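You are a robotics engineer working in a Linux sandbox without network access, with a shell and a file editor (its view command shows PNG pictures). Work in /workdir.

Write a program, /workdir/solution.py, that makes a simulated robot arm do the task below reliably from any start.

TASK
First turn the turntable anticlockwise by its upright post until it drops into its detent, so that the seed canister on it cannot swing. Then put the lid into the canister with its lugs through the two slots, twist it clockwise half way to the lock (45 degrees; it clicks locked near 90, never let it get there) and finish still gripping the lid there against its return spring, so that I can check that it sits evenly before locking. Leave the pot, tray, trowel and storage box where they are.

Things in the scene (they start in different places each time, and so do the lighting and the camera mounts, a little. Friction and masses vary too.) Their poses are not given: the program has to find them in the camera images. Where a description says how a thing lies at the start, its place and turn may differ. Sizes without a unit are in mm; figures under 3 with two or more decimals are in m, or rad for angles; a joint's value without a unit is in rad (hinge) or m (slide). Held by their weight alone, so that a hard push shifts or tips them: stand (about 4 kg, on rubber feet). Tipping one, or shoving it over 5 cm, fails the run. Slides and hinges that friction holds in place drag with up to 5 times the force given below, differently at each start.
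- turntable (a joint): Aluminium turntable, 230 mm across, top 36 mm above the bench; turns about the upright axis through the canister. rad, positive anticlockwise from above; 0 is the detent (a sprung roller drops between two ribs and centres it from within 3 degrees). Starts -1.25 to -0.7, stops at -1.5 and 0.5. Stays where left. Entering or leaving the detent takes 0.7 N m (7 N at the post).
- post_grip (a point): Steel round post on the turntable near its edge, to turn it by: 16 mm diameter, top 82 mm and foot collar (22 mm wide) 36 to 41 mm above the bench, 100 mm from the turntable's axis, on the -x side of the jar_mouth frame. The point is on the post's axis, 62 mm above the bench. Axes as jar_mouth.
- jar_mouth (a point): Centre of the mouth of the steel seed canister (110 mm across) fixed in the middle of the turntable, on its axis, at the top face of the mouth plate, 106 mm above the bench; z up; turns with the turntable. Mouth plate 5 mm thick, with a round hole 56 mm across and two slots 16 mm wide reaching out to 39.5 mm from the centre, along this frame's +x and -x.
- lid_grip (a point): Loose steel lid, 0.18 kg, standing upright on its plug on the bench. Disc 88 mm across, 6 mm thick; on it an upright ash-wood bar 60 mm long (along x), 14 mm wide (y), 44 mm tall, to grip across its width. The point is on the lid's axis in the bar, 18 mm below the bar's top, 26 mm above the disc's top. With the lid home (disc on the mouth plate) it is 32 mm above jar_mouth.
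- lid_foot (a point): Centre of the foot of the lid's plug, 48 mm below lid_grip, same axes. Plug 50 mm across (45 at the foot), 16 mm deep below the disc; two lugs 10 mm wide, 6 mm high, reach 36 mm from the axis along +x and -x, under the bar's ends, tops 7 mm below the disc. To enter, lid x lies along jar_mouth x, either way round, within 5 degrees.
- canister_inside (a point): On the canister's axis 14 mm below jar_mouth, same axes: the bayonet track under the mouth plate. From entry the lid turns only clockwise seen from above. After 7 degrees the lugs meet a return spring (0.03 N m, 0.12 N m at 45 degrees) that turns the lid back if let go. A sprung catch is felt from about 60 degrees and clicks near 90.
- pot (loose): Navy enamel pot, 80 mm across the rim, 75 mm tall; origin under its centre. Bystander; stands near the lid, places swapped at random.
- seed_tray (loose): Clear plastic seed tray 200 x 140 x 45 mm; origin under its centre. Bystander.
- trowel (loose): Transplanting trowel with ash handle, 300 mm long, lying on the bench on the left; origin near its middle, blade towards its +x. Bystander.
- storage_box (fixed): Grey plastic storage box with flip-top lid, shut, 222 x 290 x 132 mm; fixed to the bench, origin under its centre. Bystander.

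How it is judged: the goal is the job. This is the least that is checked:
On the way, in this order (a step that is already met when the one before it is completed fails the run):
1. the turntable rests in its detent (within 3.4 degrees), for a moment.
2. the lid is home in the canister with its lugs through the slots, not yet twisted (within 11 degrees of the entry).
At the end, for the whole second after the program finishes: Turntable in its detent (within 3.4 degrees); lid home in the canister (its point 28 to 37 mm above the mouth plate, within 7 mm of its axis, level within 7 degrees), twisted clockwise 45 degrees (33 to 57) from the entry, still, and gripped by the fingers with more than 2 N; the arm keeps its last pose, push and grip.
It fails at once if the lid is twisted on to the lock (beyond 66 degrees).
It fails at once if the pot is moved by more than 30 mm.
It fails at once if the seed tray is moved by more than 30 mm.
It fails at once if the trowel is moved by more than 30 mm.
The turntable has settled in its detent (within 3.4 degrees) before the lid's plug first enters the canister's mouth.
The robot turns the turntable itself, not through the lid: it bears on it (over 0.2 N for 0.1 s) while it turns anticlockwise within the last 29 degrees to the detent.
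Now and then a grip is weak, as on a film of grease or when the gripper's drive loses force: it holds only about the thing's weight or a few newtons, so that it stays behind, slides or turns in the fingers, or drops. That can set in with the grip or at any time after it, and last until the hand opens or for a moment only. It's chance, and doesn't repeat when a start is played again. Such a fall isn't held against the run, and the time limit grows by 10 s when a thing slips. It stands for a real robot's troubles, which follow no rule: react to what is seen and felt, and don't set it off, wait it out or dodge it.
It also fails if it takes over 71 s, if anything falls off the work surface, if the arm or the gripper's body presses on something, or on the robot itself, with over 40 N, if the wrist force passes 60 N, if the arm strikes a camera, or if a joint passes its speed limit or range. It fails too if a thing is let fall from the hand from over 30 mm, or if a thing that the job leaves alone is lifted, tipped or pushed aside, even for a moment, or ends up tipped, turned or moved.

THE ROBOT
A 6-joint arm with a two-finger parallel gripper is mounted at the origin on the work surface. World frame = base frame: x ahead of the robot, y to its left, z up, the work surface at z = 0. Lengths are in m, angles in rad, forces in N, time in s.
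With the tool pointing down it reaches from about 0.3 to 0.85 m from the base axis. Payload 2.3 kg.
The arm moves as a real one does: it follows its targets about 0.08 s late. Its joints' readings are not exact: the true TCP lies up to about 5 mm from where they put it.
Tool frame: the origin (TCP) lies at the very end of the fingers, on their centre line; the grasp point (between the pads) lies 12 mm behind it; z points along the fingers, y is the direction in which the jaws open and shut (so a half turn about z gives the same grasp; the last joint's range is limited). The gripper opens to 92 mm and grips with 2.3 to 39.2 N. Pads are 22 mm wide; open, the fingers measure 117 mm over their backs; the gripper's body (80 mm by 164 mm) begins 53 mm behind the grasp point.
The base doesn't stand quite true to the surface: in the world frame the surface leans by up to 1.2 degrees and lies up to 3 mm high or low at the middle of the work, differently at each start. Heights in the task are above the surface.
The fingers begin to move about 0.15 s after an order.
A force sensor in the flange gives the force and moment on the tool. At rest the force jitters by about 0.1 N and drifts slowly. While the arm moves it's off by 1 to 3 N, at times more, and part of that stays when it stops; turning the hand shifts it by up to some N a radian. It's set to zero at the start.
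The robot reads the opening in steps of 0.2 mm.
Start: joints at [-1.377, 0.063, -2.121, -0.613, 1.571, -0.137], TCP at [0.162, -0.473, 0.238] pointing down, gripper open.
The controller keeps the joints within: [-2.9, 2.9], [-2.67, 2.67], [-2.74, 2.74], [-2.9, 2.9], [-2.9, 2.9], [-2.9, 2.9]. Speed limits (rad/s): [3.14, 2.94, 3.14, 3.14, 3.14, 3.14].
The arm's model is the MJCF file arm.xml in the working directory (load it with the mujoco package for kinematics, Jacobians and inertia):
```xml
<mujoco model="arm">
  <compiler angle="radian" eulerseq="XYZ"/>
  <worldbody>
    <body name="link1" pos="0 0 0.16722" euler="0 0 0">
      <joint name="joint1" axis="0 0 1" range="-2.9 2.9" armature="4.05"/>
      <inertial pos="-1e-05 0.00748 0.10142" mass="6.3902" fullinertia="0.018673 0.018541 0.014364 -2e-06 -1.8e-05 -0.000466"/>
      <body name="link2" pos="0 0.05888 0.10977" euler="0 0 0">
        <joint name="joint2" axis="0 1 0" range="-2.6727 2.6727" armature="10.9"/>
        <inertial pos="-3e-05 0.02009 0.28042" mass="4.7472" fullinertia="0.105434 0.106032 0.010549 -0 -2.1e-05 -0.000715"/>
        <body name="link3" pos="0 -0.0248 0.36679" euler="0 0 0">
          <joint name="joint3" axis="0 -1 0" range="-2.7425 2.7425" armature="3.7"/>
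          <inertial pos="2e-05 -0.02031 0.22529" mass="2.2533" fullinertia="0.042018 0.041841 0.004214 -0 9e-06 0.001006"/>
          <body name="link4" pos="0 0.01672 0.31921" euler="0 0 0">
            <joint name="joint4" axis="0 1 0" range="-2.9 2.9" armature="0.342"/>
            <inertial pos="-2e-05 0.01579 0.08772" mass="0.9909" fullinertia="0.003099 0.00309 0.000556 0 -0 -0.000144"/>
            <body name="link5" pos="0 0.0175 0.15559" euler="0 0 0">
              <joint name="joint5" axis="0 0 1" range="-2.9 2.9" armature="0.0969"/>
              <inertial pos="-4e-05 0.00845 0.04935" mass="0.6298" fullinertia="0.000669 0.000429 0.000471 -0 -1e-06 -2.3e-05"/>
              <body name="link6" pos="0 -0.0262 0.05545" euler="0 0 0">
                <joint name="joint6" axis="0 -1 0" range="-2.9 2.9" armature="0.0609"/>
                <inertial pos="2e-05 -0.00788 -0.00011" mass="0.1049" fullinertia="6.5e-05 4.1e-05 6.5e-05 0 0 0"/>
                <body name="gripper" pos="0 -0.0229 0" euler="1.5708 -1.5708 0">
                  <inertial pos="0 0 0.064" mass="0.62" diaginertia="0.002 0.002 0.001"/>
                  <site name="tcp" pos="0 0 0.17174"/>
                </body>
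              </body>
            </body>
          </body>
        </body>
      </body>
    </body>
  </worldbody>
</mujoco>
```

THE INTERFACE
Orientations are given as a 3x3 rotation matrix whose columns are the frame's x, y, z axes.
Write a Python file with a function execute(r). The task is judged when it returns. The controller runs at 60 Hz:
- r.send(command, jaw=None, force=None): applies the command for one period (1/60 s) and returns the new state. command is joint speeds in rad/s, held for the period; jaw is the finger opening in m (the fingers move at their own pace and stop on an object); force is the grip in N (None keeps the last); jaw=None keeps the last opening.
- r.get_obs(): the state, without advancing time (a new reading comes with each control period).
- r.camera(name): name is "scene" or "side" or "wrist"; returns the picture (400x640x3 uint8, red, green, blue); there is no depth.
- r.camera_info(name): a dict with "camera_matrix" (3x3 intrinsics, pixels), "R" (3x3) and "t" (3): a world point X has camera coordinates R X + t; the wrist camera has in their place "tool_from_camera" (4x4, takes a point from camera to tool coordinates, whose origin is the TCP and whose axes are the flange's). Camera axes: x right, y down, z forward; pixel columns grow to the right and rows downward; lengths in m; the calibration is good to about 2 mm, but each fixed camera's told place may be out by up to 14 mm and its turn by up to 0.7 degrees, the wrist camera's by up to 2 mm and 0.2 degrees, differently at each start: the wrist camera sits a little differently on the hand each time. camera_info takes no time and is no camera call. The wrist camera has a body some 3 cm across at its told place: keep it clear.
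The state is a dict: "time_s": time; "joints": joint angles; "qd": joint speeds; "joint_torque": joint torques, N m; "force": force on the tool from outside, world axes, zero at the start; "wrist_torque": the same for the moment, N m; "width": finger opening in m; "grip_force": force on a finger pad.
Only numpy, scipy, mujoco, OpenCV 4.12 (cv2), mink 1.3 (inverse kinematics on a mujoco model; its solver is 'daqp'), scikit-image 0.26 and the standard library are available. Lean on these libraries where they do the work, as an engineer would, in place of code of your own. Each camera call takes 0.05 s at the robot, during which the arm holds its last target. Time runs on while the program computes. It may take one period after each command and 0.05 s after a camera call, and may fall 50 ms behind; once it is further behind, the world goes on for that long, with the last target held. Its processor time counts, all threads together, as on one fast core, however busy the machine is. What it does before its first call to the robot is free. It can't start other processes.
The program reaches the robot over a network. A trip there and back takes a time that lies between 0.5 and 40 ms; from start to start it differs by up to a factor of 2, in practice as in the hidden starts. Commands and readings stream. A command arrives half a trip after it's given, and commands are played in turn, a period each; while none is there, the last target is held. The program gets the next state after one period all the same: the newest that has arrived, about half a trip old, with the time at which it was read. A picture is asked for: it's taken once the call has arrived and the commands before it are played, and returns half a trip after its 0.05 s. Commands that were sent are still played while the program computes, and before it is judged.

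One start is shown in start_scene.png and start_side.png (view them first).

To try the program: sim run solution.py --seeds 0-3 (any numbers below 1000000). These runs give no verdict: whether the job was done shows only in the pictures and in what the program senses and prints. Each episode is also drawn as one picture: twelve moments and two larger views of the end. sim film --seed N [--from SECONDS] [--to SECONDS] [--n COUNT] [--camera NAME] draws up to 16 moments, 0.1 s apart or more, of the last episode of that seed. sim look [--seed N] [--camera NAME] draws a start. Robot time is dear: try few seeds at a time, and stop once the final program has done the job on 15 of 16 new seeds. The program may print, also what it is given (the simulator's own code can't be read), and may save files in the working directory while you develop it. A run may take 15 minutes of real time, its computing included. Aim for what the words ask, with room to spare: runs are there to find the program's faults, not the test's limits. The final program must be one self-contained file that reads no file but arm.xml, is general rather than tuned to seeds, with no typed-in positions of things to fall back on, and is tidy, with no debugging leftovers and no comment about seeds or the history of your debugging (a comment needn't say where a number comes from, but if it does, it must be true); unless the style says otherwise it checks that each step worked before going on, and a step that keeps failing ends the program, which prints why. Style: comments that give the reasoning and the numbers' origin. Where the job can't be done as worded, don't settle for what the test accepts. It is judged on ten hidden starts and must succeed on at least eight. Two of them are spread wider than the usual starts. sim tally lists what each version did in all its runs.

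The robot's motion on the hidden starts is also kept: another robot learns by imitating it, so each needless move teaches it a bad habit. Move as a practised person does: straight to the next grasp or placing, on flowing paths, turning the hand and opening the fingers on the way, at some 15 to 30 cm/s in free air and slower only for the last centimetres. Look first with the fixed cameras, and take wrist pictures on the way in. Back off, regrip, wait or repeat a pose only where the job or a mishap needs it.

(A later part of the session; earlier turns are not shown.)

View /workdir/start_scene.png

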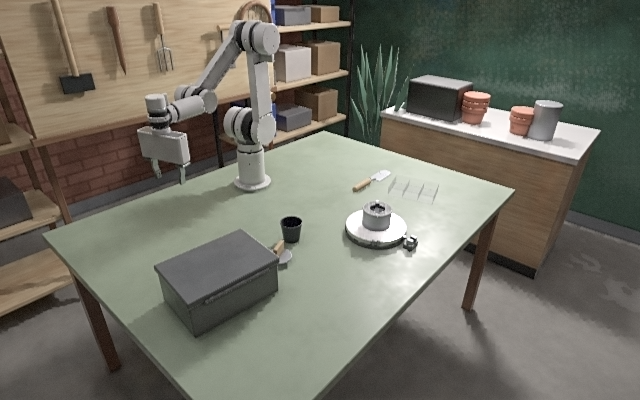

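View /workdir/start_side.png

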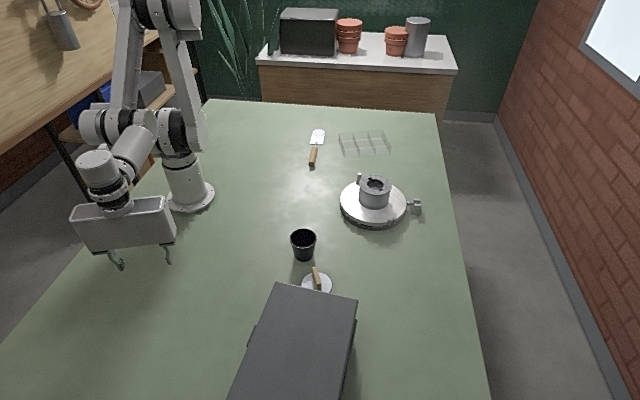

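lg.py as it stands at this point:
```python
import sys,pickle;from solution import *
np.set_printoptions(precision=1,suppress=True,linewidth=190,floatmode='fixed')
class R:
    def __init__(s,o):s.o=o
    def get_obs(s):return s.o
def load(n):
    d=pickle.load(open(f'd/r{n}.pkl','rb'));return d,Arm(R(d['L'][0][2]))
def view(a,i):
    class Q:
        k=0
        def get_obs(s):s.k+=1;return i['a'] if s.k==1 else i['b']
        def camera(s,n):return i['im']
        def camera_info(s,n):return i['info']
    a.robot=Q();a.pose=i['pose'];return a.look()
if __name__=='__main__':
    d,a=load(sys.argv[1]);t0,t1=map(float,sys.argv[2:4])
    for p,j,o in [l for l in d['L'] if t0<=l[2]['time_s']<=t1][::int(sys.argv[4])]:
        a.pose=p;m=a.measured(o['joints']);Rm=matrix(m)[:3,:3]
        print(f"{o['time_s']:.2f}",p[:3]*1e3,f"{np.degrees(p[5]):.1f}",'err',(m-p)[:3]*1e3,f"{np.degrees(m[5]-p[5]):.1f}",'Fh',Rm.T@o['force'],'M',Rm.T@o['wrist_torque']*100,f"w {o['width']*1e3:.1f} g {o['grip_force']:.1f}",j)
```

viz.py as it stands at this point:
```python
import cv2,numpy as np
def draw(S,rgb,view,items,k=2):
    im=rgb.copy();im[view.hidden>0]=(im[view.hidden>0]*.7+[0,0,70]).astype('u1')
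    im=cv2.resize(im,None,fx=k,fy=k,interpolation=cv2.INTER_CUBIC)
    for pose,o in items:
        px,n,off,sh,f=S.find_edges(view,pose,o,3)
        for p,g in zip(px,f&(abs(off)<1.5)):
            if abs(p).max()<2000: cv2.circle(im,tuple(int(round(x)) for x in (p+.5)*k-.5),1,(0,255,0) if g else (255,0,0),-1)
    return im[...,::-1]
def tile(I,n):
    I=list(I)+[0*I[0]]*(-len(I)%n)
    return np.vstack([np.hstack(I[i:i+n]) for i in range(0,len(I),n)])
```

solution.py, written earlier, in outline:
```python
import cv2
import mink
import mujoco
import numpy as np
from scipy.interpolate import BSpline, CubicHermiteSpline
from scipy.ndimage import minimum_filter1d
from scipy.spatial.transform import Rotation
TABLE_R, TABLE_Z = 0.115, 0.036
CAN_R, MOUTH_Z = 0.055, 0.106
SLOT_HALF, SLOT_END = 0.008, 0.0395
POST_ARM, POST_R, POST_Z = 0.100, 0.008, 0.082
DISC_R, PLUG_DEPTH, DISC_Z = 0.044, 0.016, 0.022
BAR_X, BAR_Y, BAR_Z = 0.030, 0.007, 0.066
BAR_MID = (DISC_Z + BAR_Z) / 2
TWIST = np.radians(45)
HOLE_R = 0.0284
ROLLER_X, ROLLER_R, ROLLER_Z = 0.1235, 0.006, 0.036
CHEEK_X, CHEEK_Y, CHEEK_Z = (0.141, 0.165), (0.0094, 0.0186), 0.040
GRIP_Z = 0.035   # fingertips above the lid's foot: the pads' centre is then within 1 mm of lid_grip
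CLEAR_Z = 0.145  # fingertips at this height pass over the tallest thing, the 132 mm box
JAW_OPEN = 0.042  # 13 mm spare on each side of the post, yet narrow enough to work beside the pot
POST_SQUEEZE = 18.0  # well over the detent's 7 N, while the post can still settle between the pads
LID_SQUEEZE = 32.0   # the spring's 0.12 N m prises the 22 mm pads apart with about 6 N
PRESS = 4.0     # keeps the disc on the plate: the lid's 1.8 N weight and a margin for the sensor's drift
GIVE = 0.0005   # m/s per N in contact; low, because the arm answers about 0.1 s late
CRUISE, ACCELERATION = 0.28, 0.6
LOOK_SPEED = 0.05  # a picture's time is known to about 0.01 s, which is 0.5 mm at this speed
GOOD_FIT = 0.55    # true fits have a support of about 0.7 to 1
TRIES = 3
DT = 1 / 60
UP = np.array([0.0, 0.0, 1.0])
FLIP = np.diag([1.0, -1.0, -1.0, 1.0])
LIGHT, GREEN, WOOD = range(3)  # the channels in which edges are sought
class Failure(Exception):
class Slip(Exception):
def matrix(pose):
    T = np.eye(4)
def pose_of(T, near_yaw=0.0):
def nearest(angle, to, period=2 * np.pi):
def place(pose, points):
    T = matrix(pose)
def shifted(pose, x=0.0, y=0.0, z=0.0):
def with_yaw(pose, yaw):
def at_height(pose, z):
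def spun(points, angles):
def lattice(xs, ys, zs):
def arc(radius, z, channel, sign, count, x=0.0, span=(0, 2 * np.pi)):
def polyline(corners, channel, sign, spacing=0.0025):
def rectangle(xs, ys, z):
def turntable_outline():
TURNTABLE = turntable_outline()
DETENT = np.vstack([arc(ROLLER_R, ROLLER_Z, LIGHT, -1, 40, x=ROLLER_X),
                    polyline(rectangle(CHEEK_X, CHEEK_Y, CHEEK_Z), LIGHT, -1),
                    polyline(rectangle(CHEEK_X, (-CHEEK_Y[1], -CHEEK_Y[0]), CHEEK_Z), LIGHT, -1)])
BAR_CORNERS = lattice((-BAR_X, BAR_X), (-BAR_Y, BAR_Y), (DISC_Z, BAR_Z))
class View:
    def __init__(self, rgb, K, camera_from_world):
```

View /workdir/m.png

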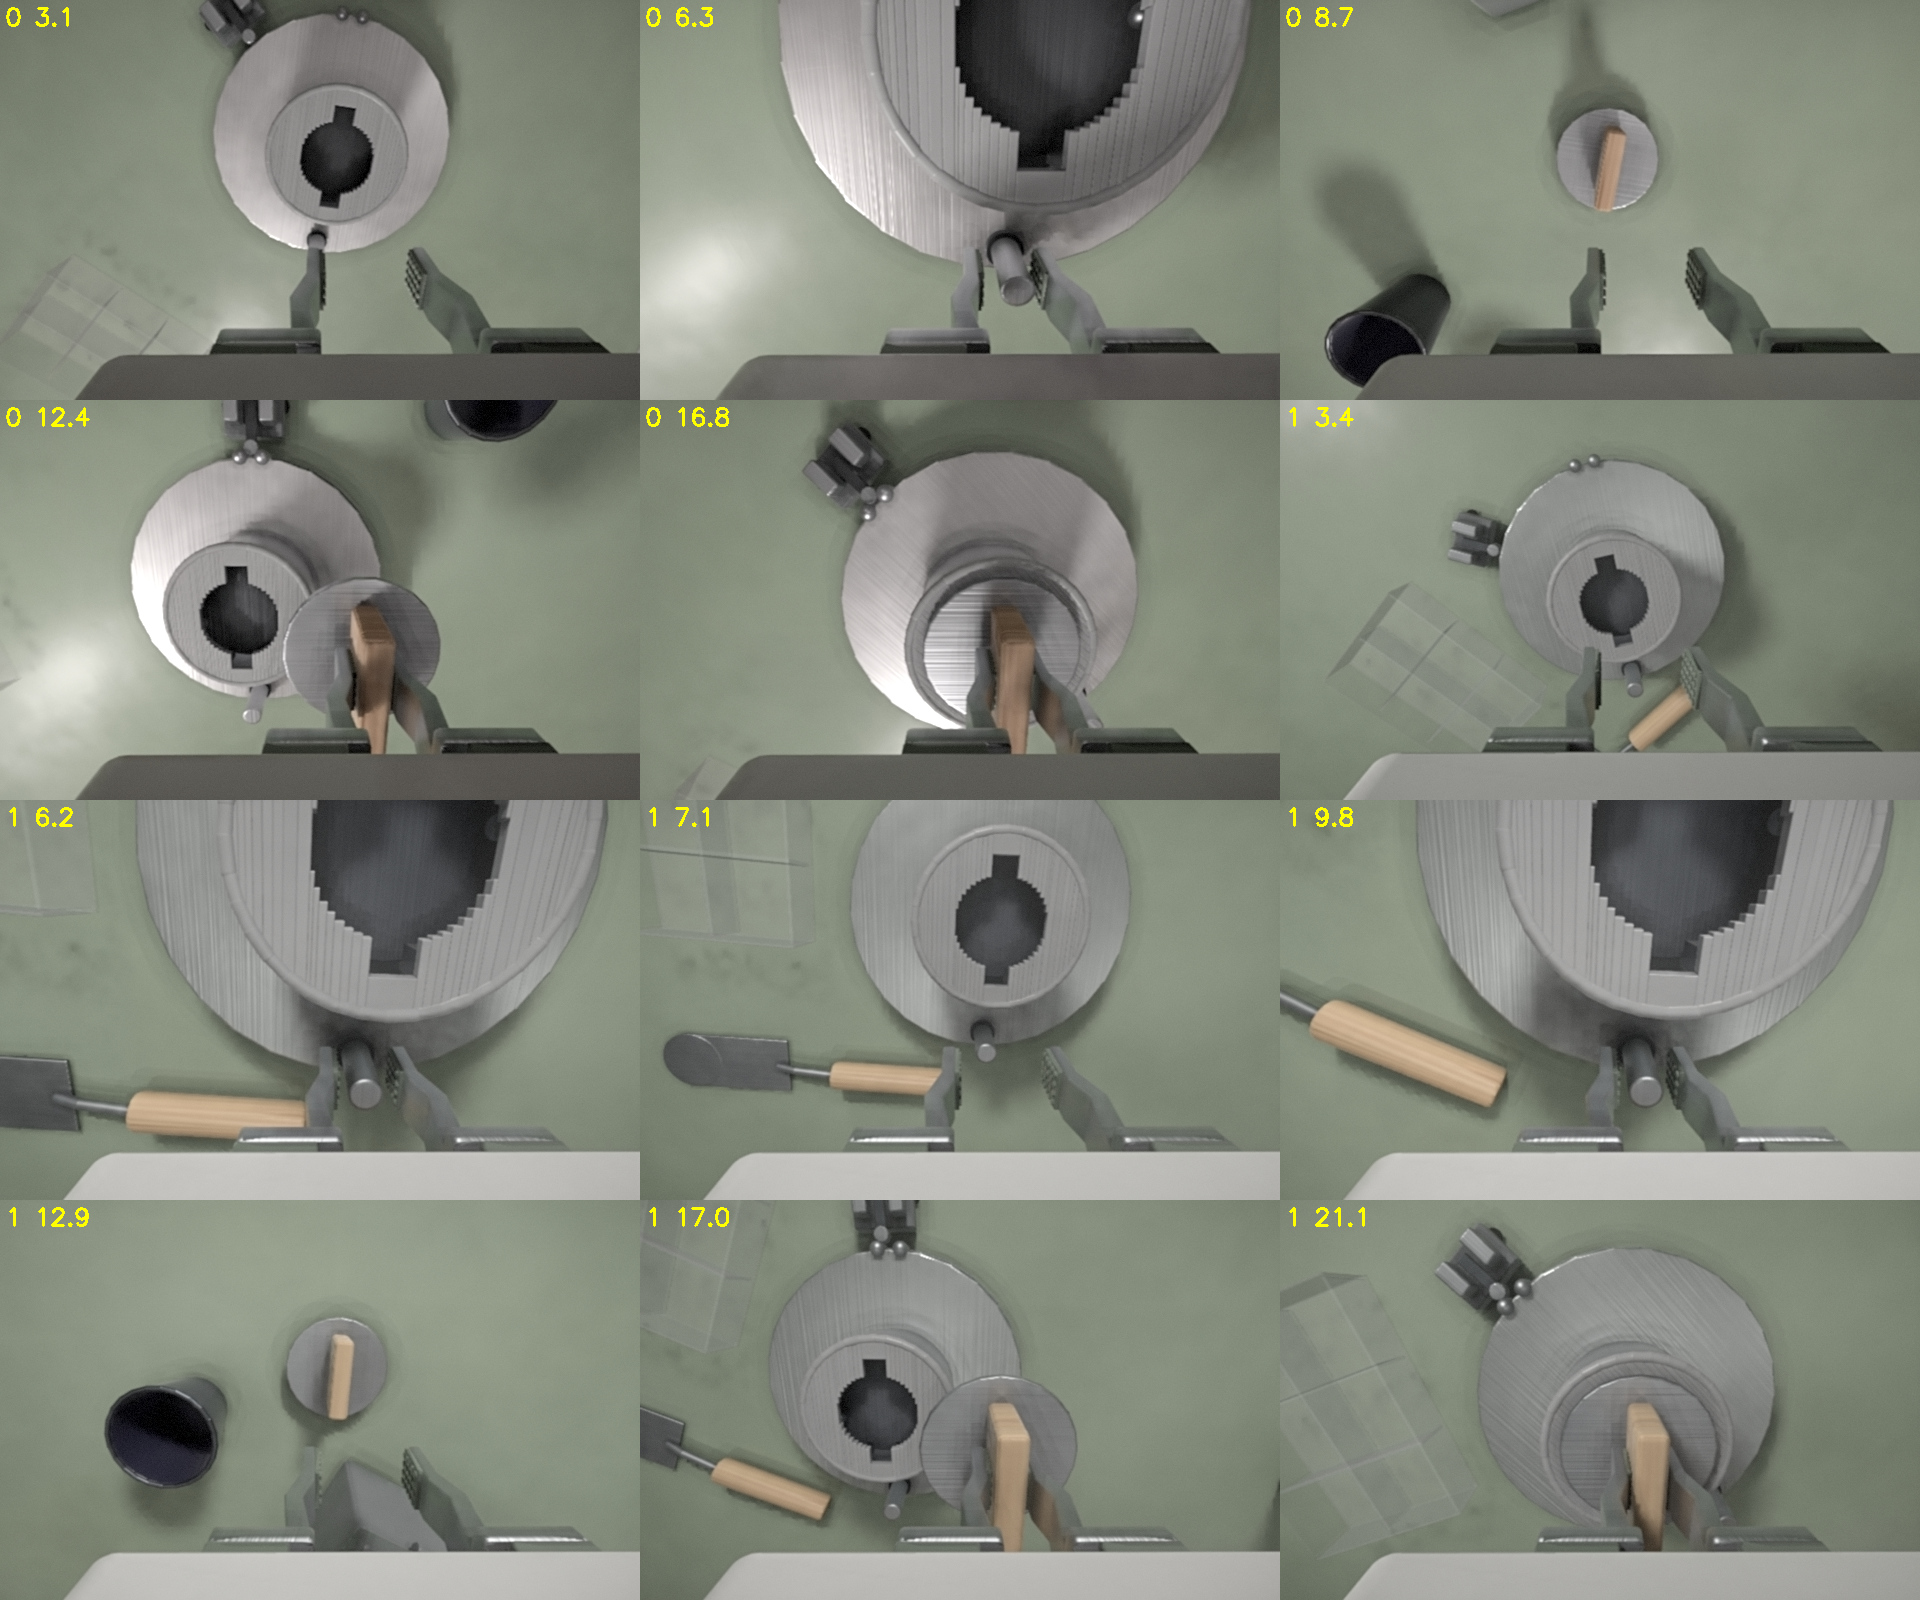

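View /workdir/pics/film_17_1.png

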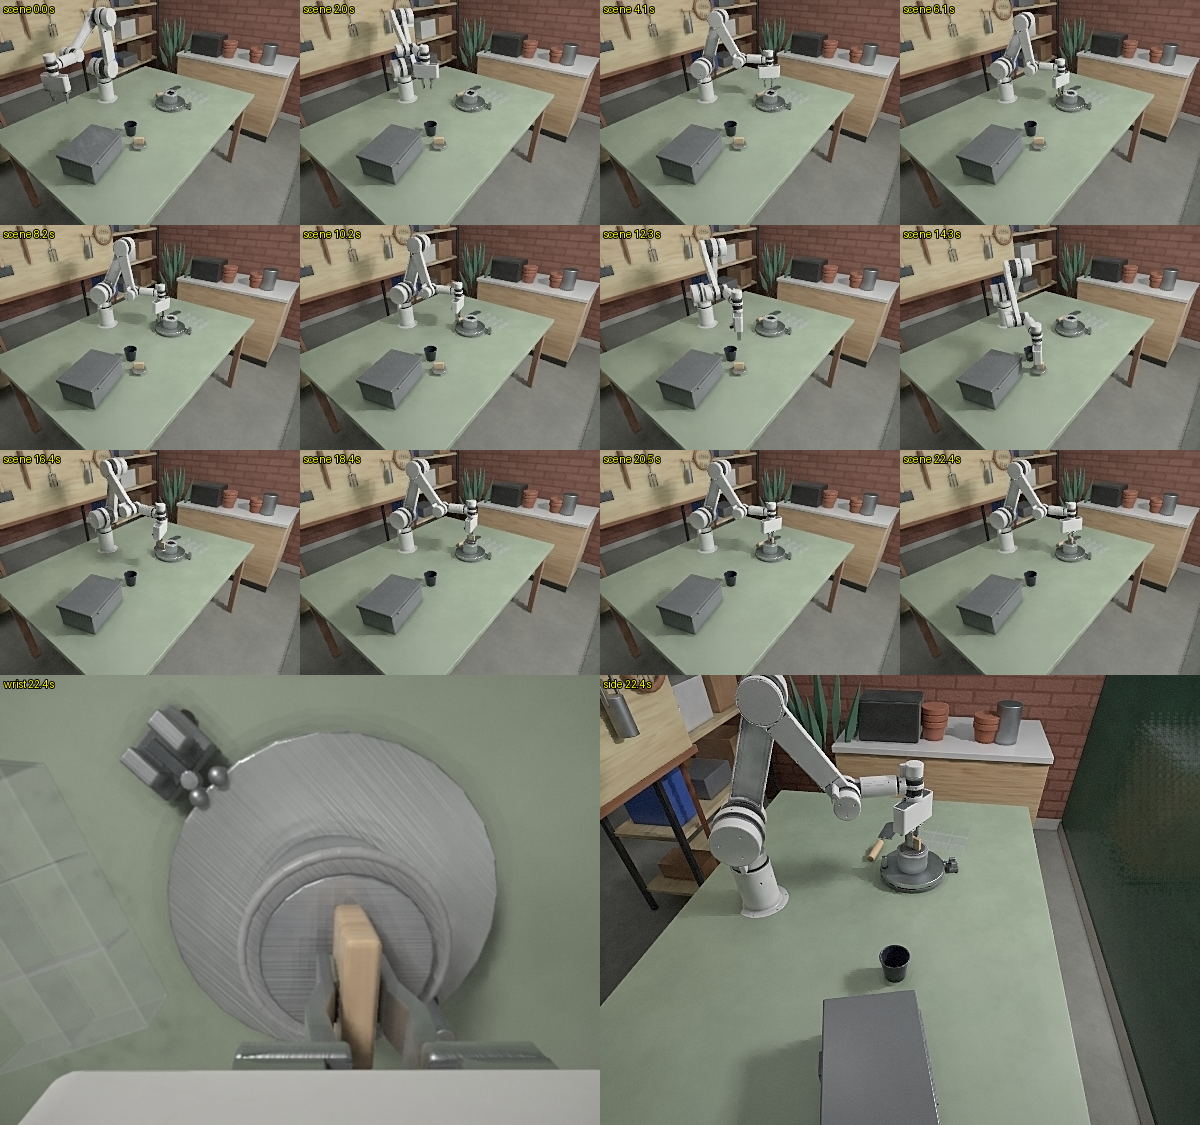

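```bash
cd /workdir; cat > an.py <<'E'
import sys;from lg import *;from viz import *;import solution as S
np.set_printoptions(precision=4,floatmode='maxprec')
I=[]
for n in sys.argv[1:]:
    d,a=load(n);W=[i for i in d['I'] if i['n']=='wrist']
    for k,i in enumerate(W):
        v,h=view(a,i);g=i['table'] if i['table'] is not None else W[1]['table']
        if np.hypot(*(h-g)[:2])>.15:continue
        it=[]
        if i['held'] is not None:
            lid,s=refit_lid(v,pose_of(matrix(h)@i['held'],h[5]),[0.003, 0.003, 0.003, 0.002, 0.002, 0.01]);it=[(lid,lid_outline(v,lid))]
            I.append(draw(S,i['im'],v,it,4)[600:1400,1000:1900])
            v.hide(place(lid, np.vstack([arc(DISC_R + 0.004, PLUG_DEPTH, 0, 0, 24)[:, :3], BAR_CORNERS])))
        elif k: g=with_yaw(g,h[5])
        t,s=refit_turntable(v,g)
        y,c=best_yaw(v,t,DETENT,t[5]+np.arange(-.2,1.5,.001),1)
        print(n,k,shifted(t,z=MOUTH_Z),round(s,2),'yaw %.2f det %.2f c %.2f'%(np.degrees(t[5]),np.degrees(y),c),'v',((a.measured(i['b']['joints'])-a.measured(i['a']['joints']))[:3]*1e3).round(1))
cv2.imwrite('m.png',tile(I[:4],2))
E
python3 an.py 0 1; python3 lg.py 0 5.3 6.3 2
```

View /workdir/m.png

```text
0 0 [ 0.5798  0.0386  0.1123  0.0108 -0.0145 -1.1461] 0.97 yaw -65.67 det -19.66 c 0.25 v [ 4.   4.8 -0.2]
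0 1 [ 0.5792  0.0372  0.1122  0.0146 -0.0107 -0.3287] 0.83 yaw -18.83 det 60.52 c 0.00 v [ 0.  -0.2  0. ]
0 3 [ 0.58    0.0389  0.1133  0.0088 -0.0098 -0.342 ] 0.95 yaw -19.59 det -19.76 c 0.22 v [ 2.2  6.2 -0.6]
0 4 [ 0.5799  0.0378  0.1117  0.0174 -0.0113 -0.342 ] 0.94 yaw -19.59 det -19.59 c 0.23 v [-0.1  0.1  0. ]
1 0 [ 0.4869  0.2259  0.1071 -0.0013  0.0078 -0.7703] 0.95 yaw -44.13 det 17.52 c 0.41 v [ 3.1  6.  -0.1]
1 1 [ 0.4846  0.2246  0.1066  0.0034  0.0142 -0.1035] 0.81 yaw -5.93 det 73.77 c 0.00 v [0.9 0.2 0.3]
1 2 [ 0.4849  0.2248  0.1064  0.0048  0.0161 -0.1152] 0.97 yaw -6.60 det 78.20 c 0.01 v [ 1.3 -0.5  0.3]
1 3 [0.4841 0.2242 0.1068 0.0032 0.0139 0.2723] 0.81 yaw 15.60 det 99.71 c 0.00 v [ 0.1 -0.2  0. ]
1 5 [ 0.4837  0.2256  0.1071 -0.0054  0.0099  0.2676] 0.9 yaw 15.33 det 17.80 c 0.11 v [-1.7  6.1 -0.7]
1 6 [ 0.4869  0.2272  0.1062 -0.0134  0.0245  0.2676] 0.92 yaw 15.33 det 17.62 c 0.23 v [-0.1  0.   0. ]
5.31 [493.8  88.9  64.6] -29.9 err [4.1 6.6 1.1] -4.1 Fh [-0.3 -2.4 -1.9] M [ -1.6 -20.0  -8.7] w 15.5 g 18.0 0.0
5.34 [493.1  87.6  64.5] -29.0 err [3.3 5.6 1.1] -3.4 Fh [-1.7 -2.1 -0.3] M [-1.4 -6.0 -7.1] w 15.5 g 18.0 0.0
5.38 [492.6  86.6  64.5] -28.4 err [2.6 4.6 1.0] -2.7 Fh [-2.9 -1.9  0.0] M [-2.3  8.8 -7.7] w 15.5 g 18.0 0.0
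5.41 [492.1  85.7  64.5] -27.8 err [2.2 4.0 1.0] -2.2 Fh [-4.2 -2.0  0.2] M [-3.9 24.9 -7.9] w 15.5 g 18.0 0.0
5.44 [491.6  84.8  64.5] -27.2 err [2.0 3.7 1.0] -2.0 Fh [-4.8 -2.5  1.7] M [-7.0 39.5 -8.7] w 15.5 g 18.0 0.0
5.47 [491.1  83.8  64.5] -26.5 err [1.9 3.7 1.0] -1.9 Fh [-5.7 -2.3  1.9] M [ -6.8  59.0 -11.2] w 15.5 g 18.0 0.0
5.51 [490.6  82.9  64.5] -25.9 err [1.9 3.9 1.0] -1.8 Fh [-6.6 -2.8  2.8] M [ -9.4  77.0 -15.4] w 15.5 g 18.0 0.0
5.54 [490.1  81.9  64.4] -25.3 err [2.0 4.0 1.0] -1.7 Fh [-6.5 -1.5  2.4] M [ 10.0  75.1 -17.2] w 15.5 g 18.0 0.0
5.58 [489.7  80.9  64.4] -24.7 err [2.2 4.6 1.1] -1.7 Fh [-0.2  5.9 -6.2] M [138.9 -44.9 -26.6] w 15.5 g 18.0 0.0
5.61 [489.3  80.0  64.4] -24.1 err [2.4 5.0 1.1] -1.7 Fh [-2.2  5.2 -5.7] M [118.3  -8.7 -23.9] w 15.5 g 18.0 0.0
5.64 [488.8  79.0  64.4] -23.5 err [2.4 5.1 1.1] -1.7 Fh [-3.9  4.1 -2.4] M [106.9  13.2 -19.5] w 15.5 g 18.0 0.0
5.67 [488.4  78.0  64.4] -22.9 err [2.4 5.3 1.1] -1.6 Fh [-4.5  3.3 -0.9] M [ 86.1  42.8 -19.9] w 15.5 g 18.0 0.0
5.71 [488.0  77.0  64.4] -22.3 err [2.4 5.3 1.1] -1.6 Fh [-4.3  1.8  0.1] M [ 68.3  40.5 -19.2] w 15.5 g 18.0 0.0
5.74 [487.6  76.0  64.3] -21.7 err [2.3 5.3 1.1] -1.6 Fh [-4.7  1.2  0.7] M [ 52.0  42.6 -18.9] w 15.5 g 18.0 0.0
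5.78 [487.2  75.0  64.3] -21.1 err [2.2 5.2 1.1] -1.6 Fh [-6.1  0.0  1.7] M [ 36.1  63.5 -15.9] w 15.5 g 18.0 0.0
5.81 [486.8  74.0  64.3] -20.4 err [2.0 5.1 1.1] -1.6 Fh [-6.9 -0.1  2.3] M [ 23.5  74.5 -16.7] w 15.5 g 18.0 0.0
5.84 [486.5  73.3  64.3] -20.0 err [1.9 4.8 1.0] -1.5 Fh [-7.0 -1.4  3.1] M [  9.4  87.4 -13.3] w 15.5 g 18.0 0.0
5.88 [486.4  72.9  64.3] -19.7 err [1.5 4.1 1.0] -1.2 Fh [-8.1 -2.4  4.5] M [ -3.6 101.7 -11.8] w 15.5 g 18.0 0.0
5.91 [486.4  72.8  64.3] -19.7 err [1.1 3.1 1.0] -0.7 Fh [-8.8 -3.0  5.2] M [-16.1 109.9  -9.3] w 15.5 g 18.0 0.0
5.94 [486.4  72.8  64.3] -19.7 err [0.8 2.2 1.0] -0.3 Fh [-9.2 -3.3  6.0] M [-25.9 119.9  -5.4] w 15.5 g 18.0 0.0
5.97 [486.4  72.8  64.3] -19.7 err [0.5 1.6 1.0] -0.1 Fh [-9.7 -3.7  6.9] M [-27.8 122.7  -2.9] w 15.5 g 18.0 0.042
6.01 [486.4  72.8  64.3] -19.7 err [0.4 1.3 1.0] -0.0 Fh [-10.3  -3.3   6.7] M [-27.9 128.6  -1.5] w 15.5 g 18.0 0.042
6.04 [486.4  72.8  64.3] -19.7 err [0.4 1.2 1.0] 0.0 Fh [-11.0  -3.7   7.0] M [-30.6 146.5  -1.9] w 15.5 g 18.0 0.042
6.08 [486.4  72.8  64.3] -19.7 err [0.4 1.2 1.0] 0.1 Fh [-11.2  -3.9   7.2] M [-37.3 147.1  -3.4] w 15.5 g 18.0 0.042
6.11 [486.4  72.8  64.3] -19.7 err [0.4 1.2 1.0] 0.1 Fh [-11.2  -4.0   7.2] M [-37.1 147.2  -2.9] w 15.5 g 18.0 0.042
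6.14 [486.4  72.8  64.3] -19.7 err [0.4 1.2 1.0] 0.1 Fh [-10.7  -3.5   6.4] M [-31.4 137.4  -1.3] w 15.7 g 7.9 0.042
6.17 [486.4  72.8  64.3] -19.7 err [0.5 1.0 1.0] 0.1 Fh [-4.2 -2.3  0.0] M [-7.3 16.0  2.6] w 17.7 g 0.0 0.042
6.21 [486.4  72.8  64.3] -19.7 err [0.5 1.0 1.0] 0.1 Fh [-4.0 -2.3 -0.2] M [-6.3 13.5  2.4] w 20.8 g 0.0 0.042
```

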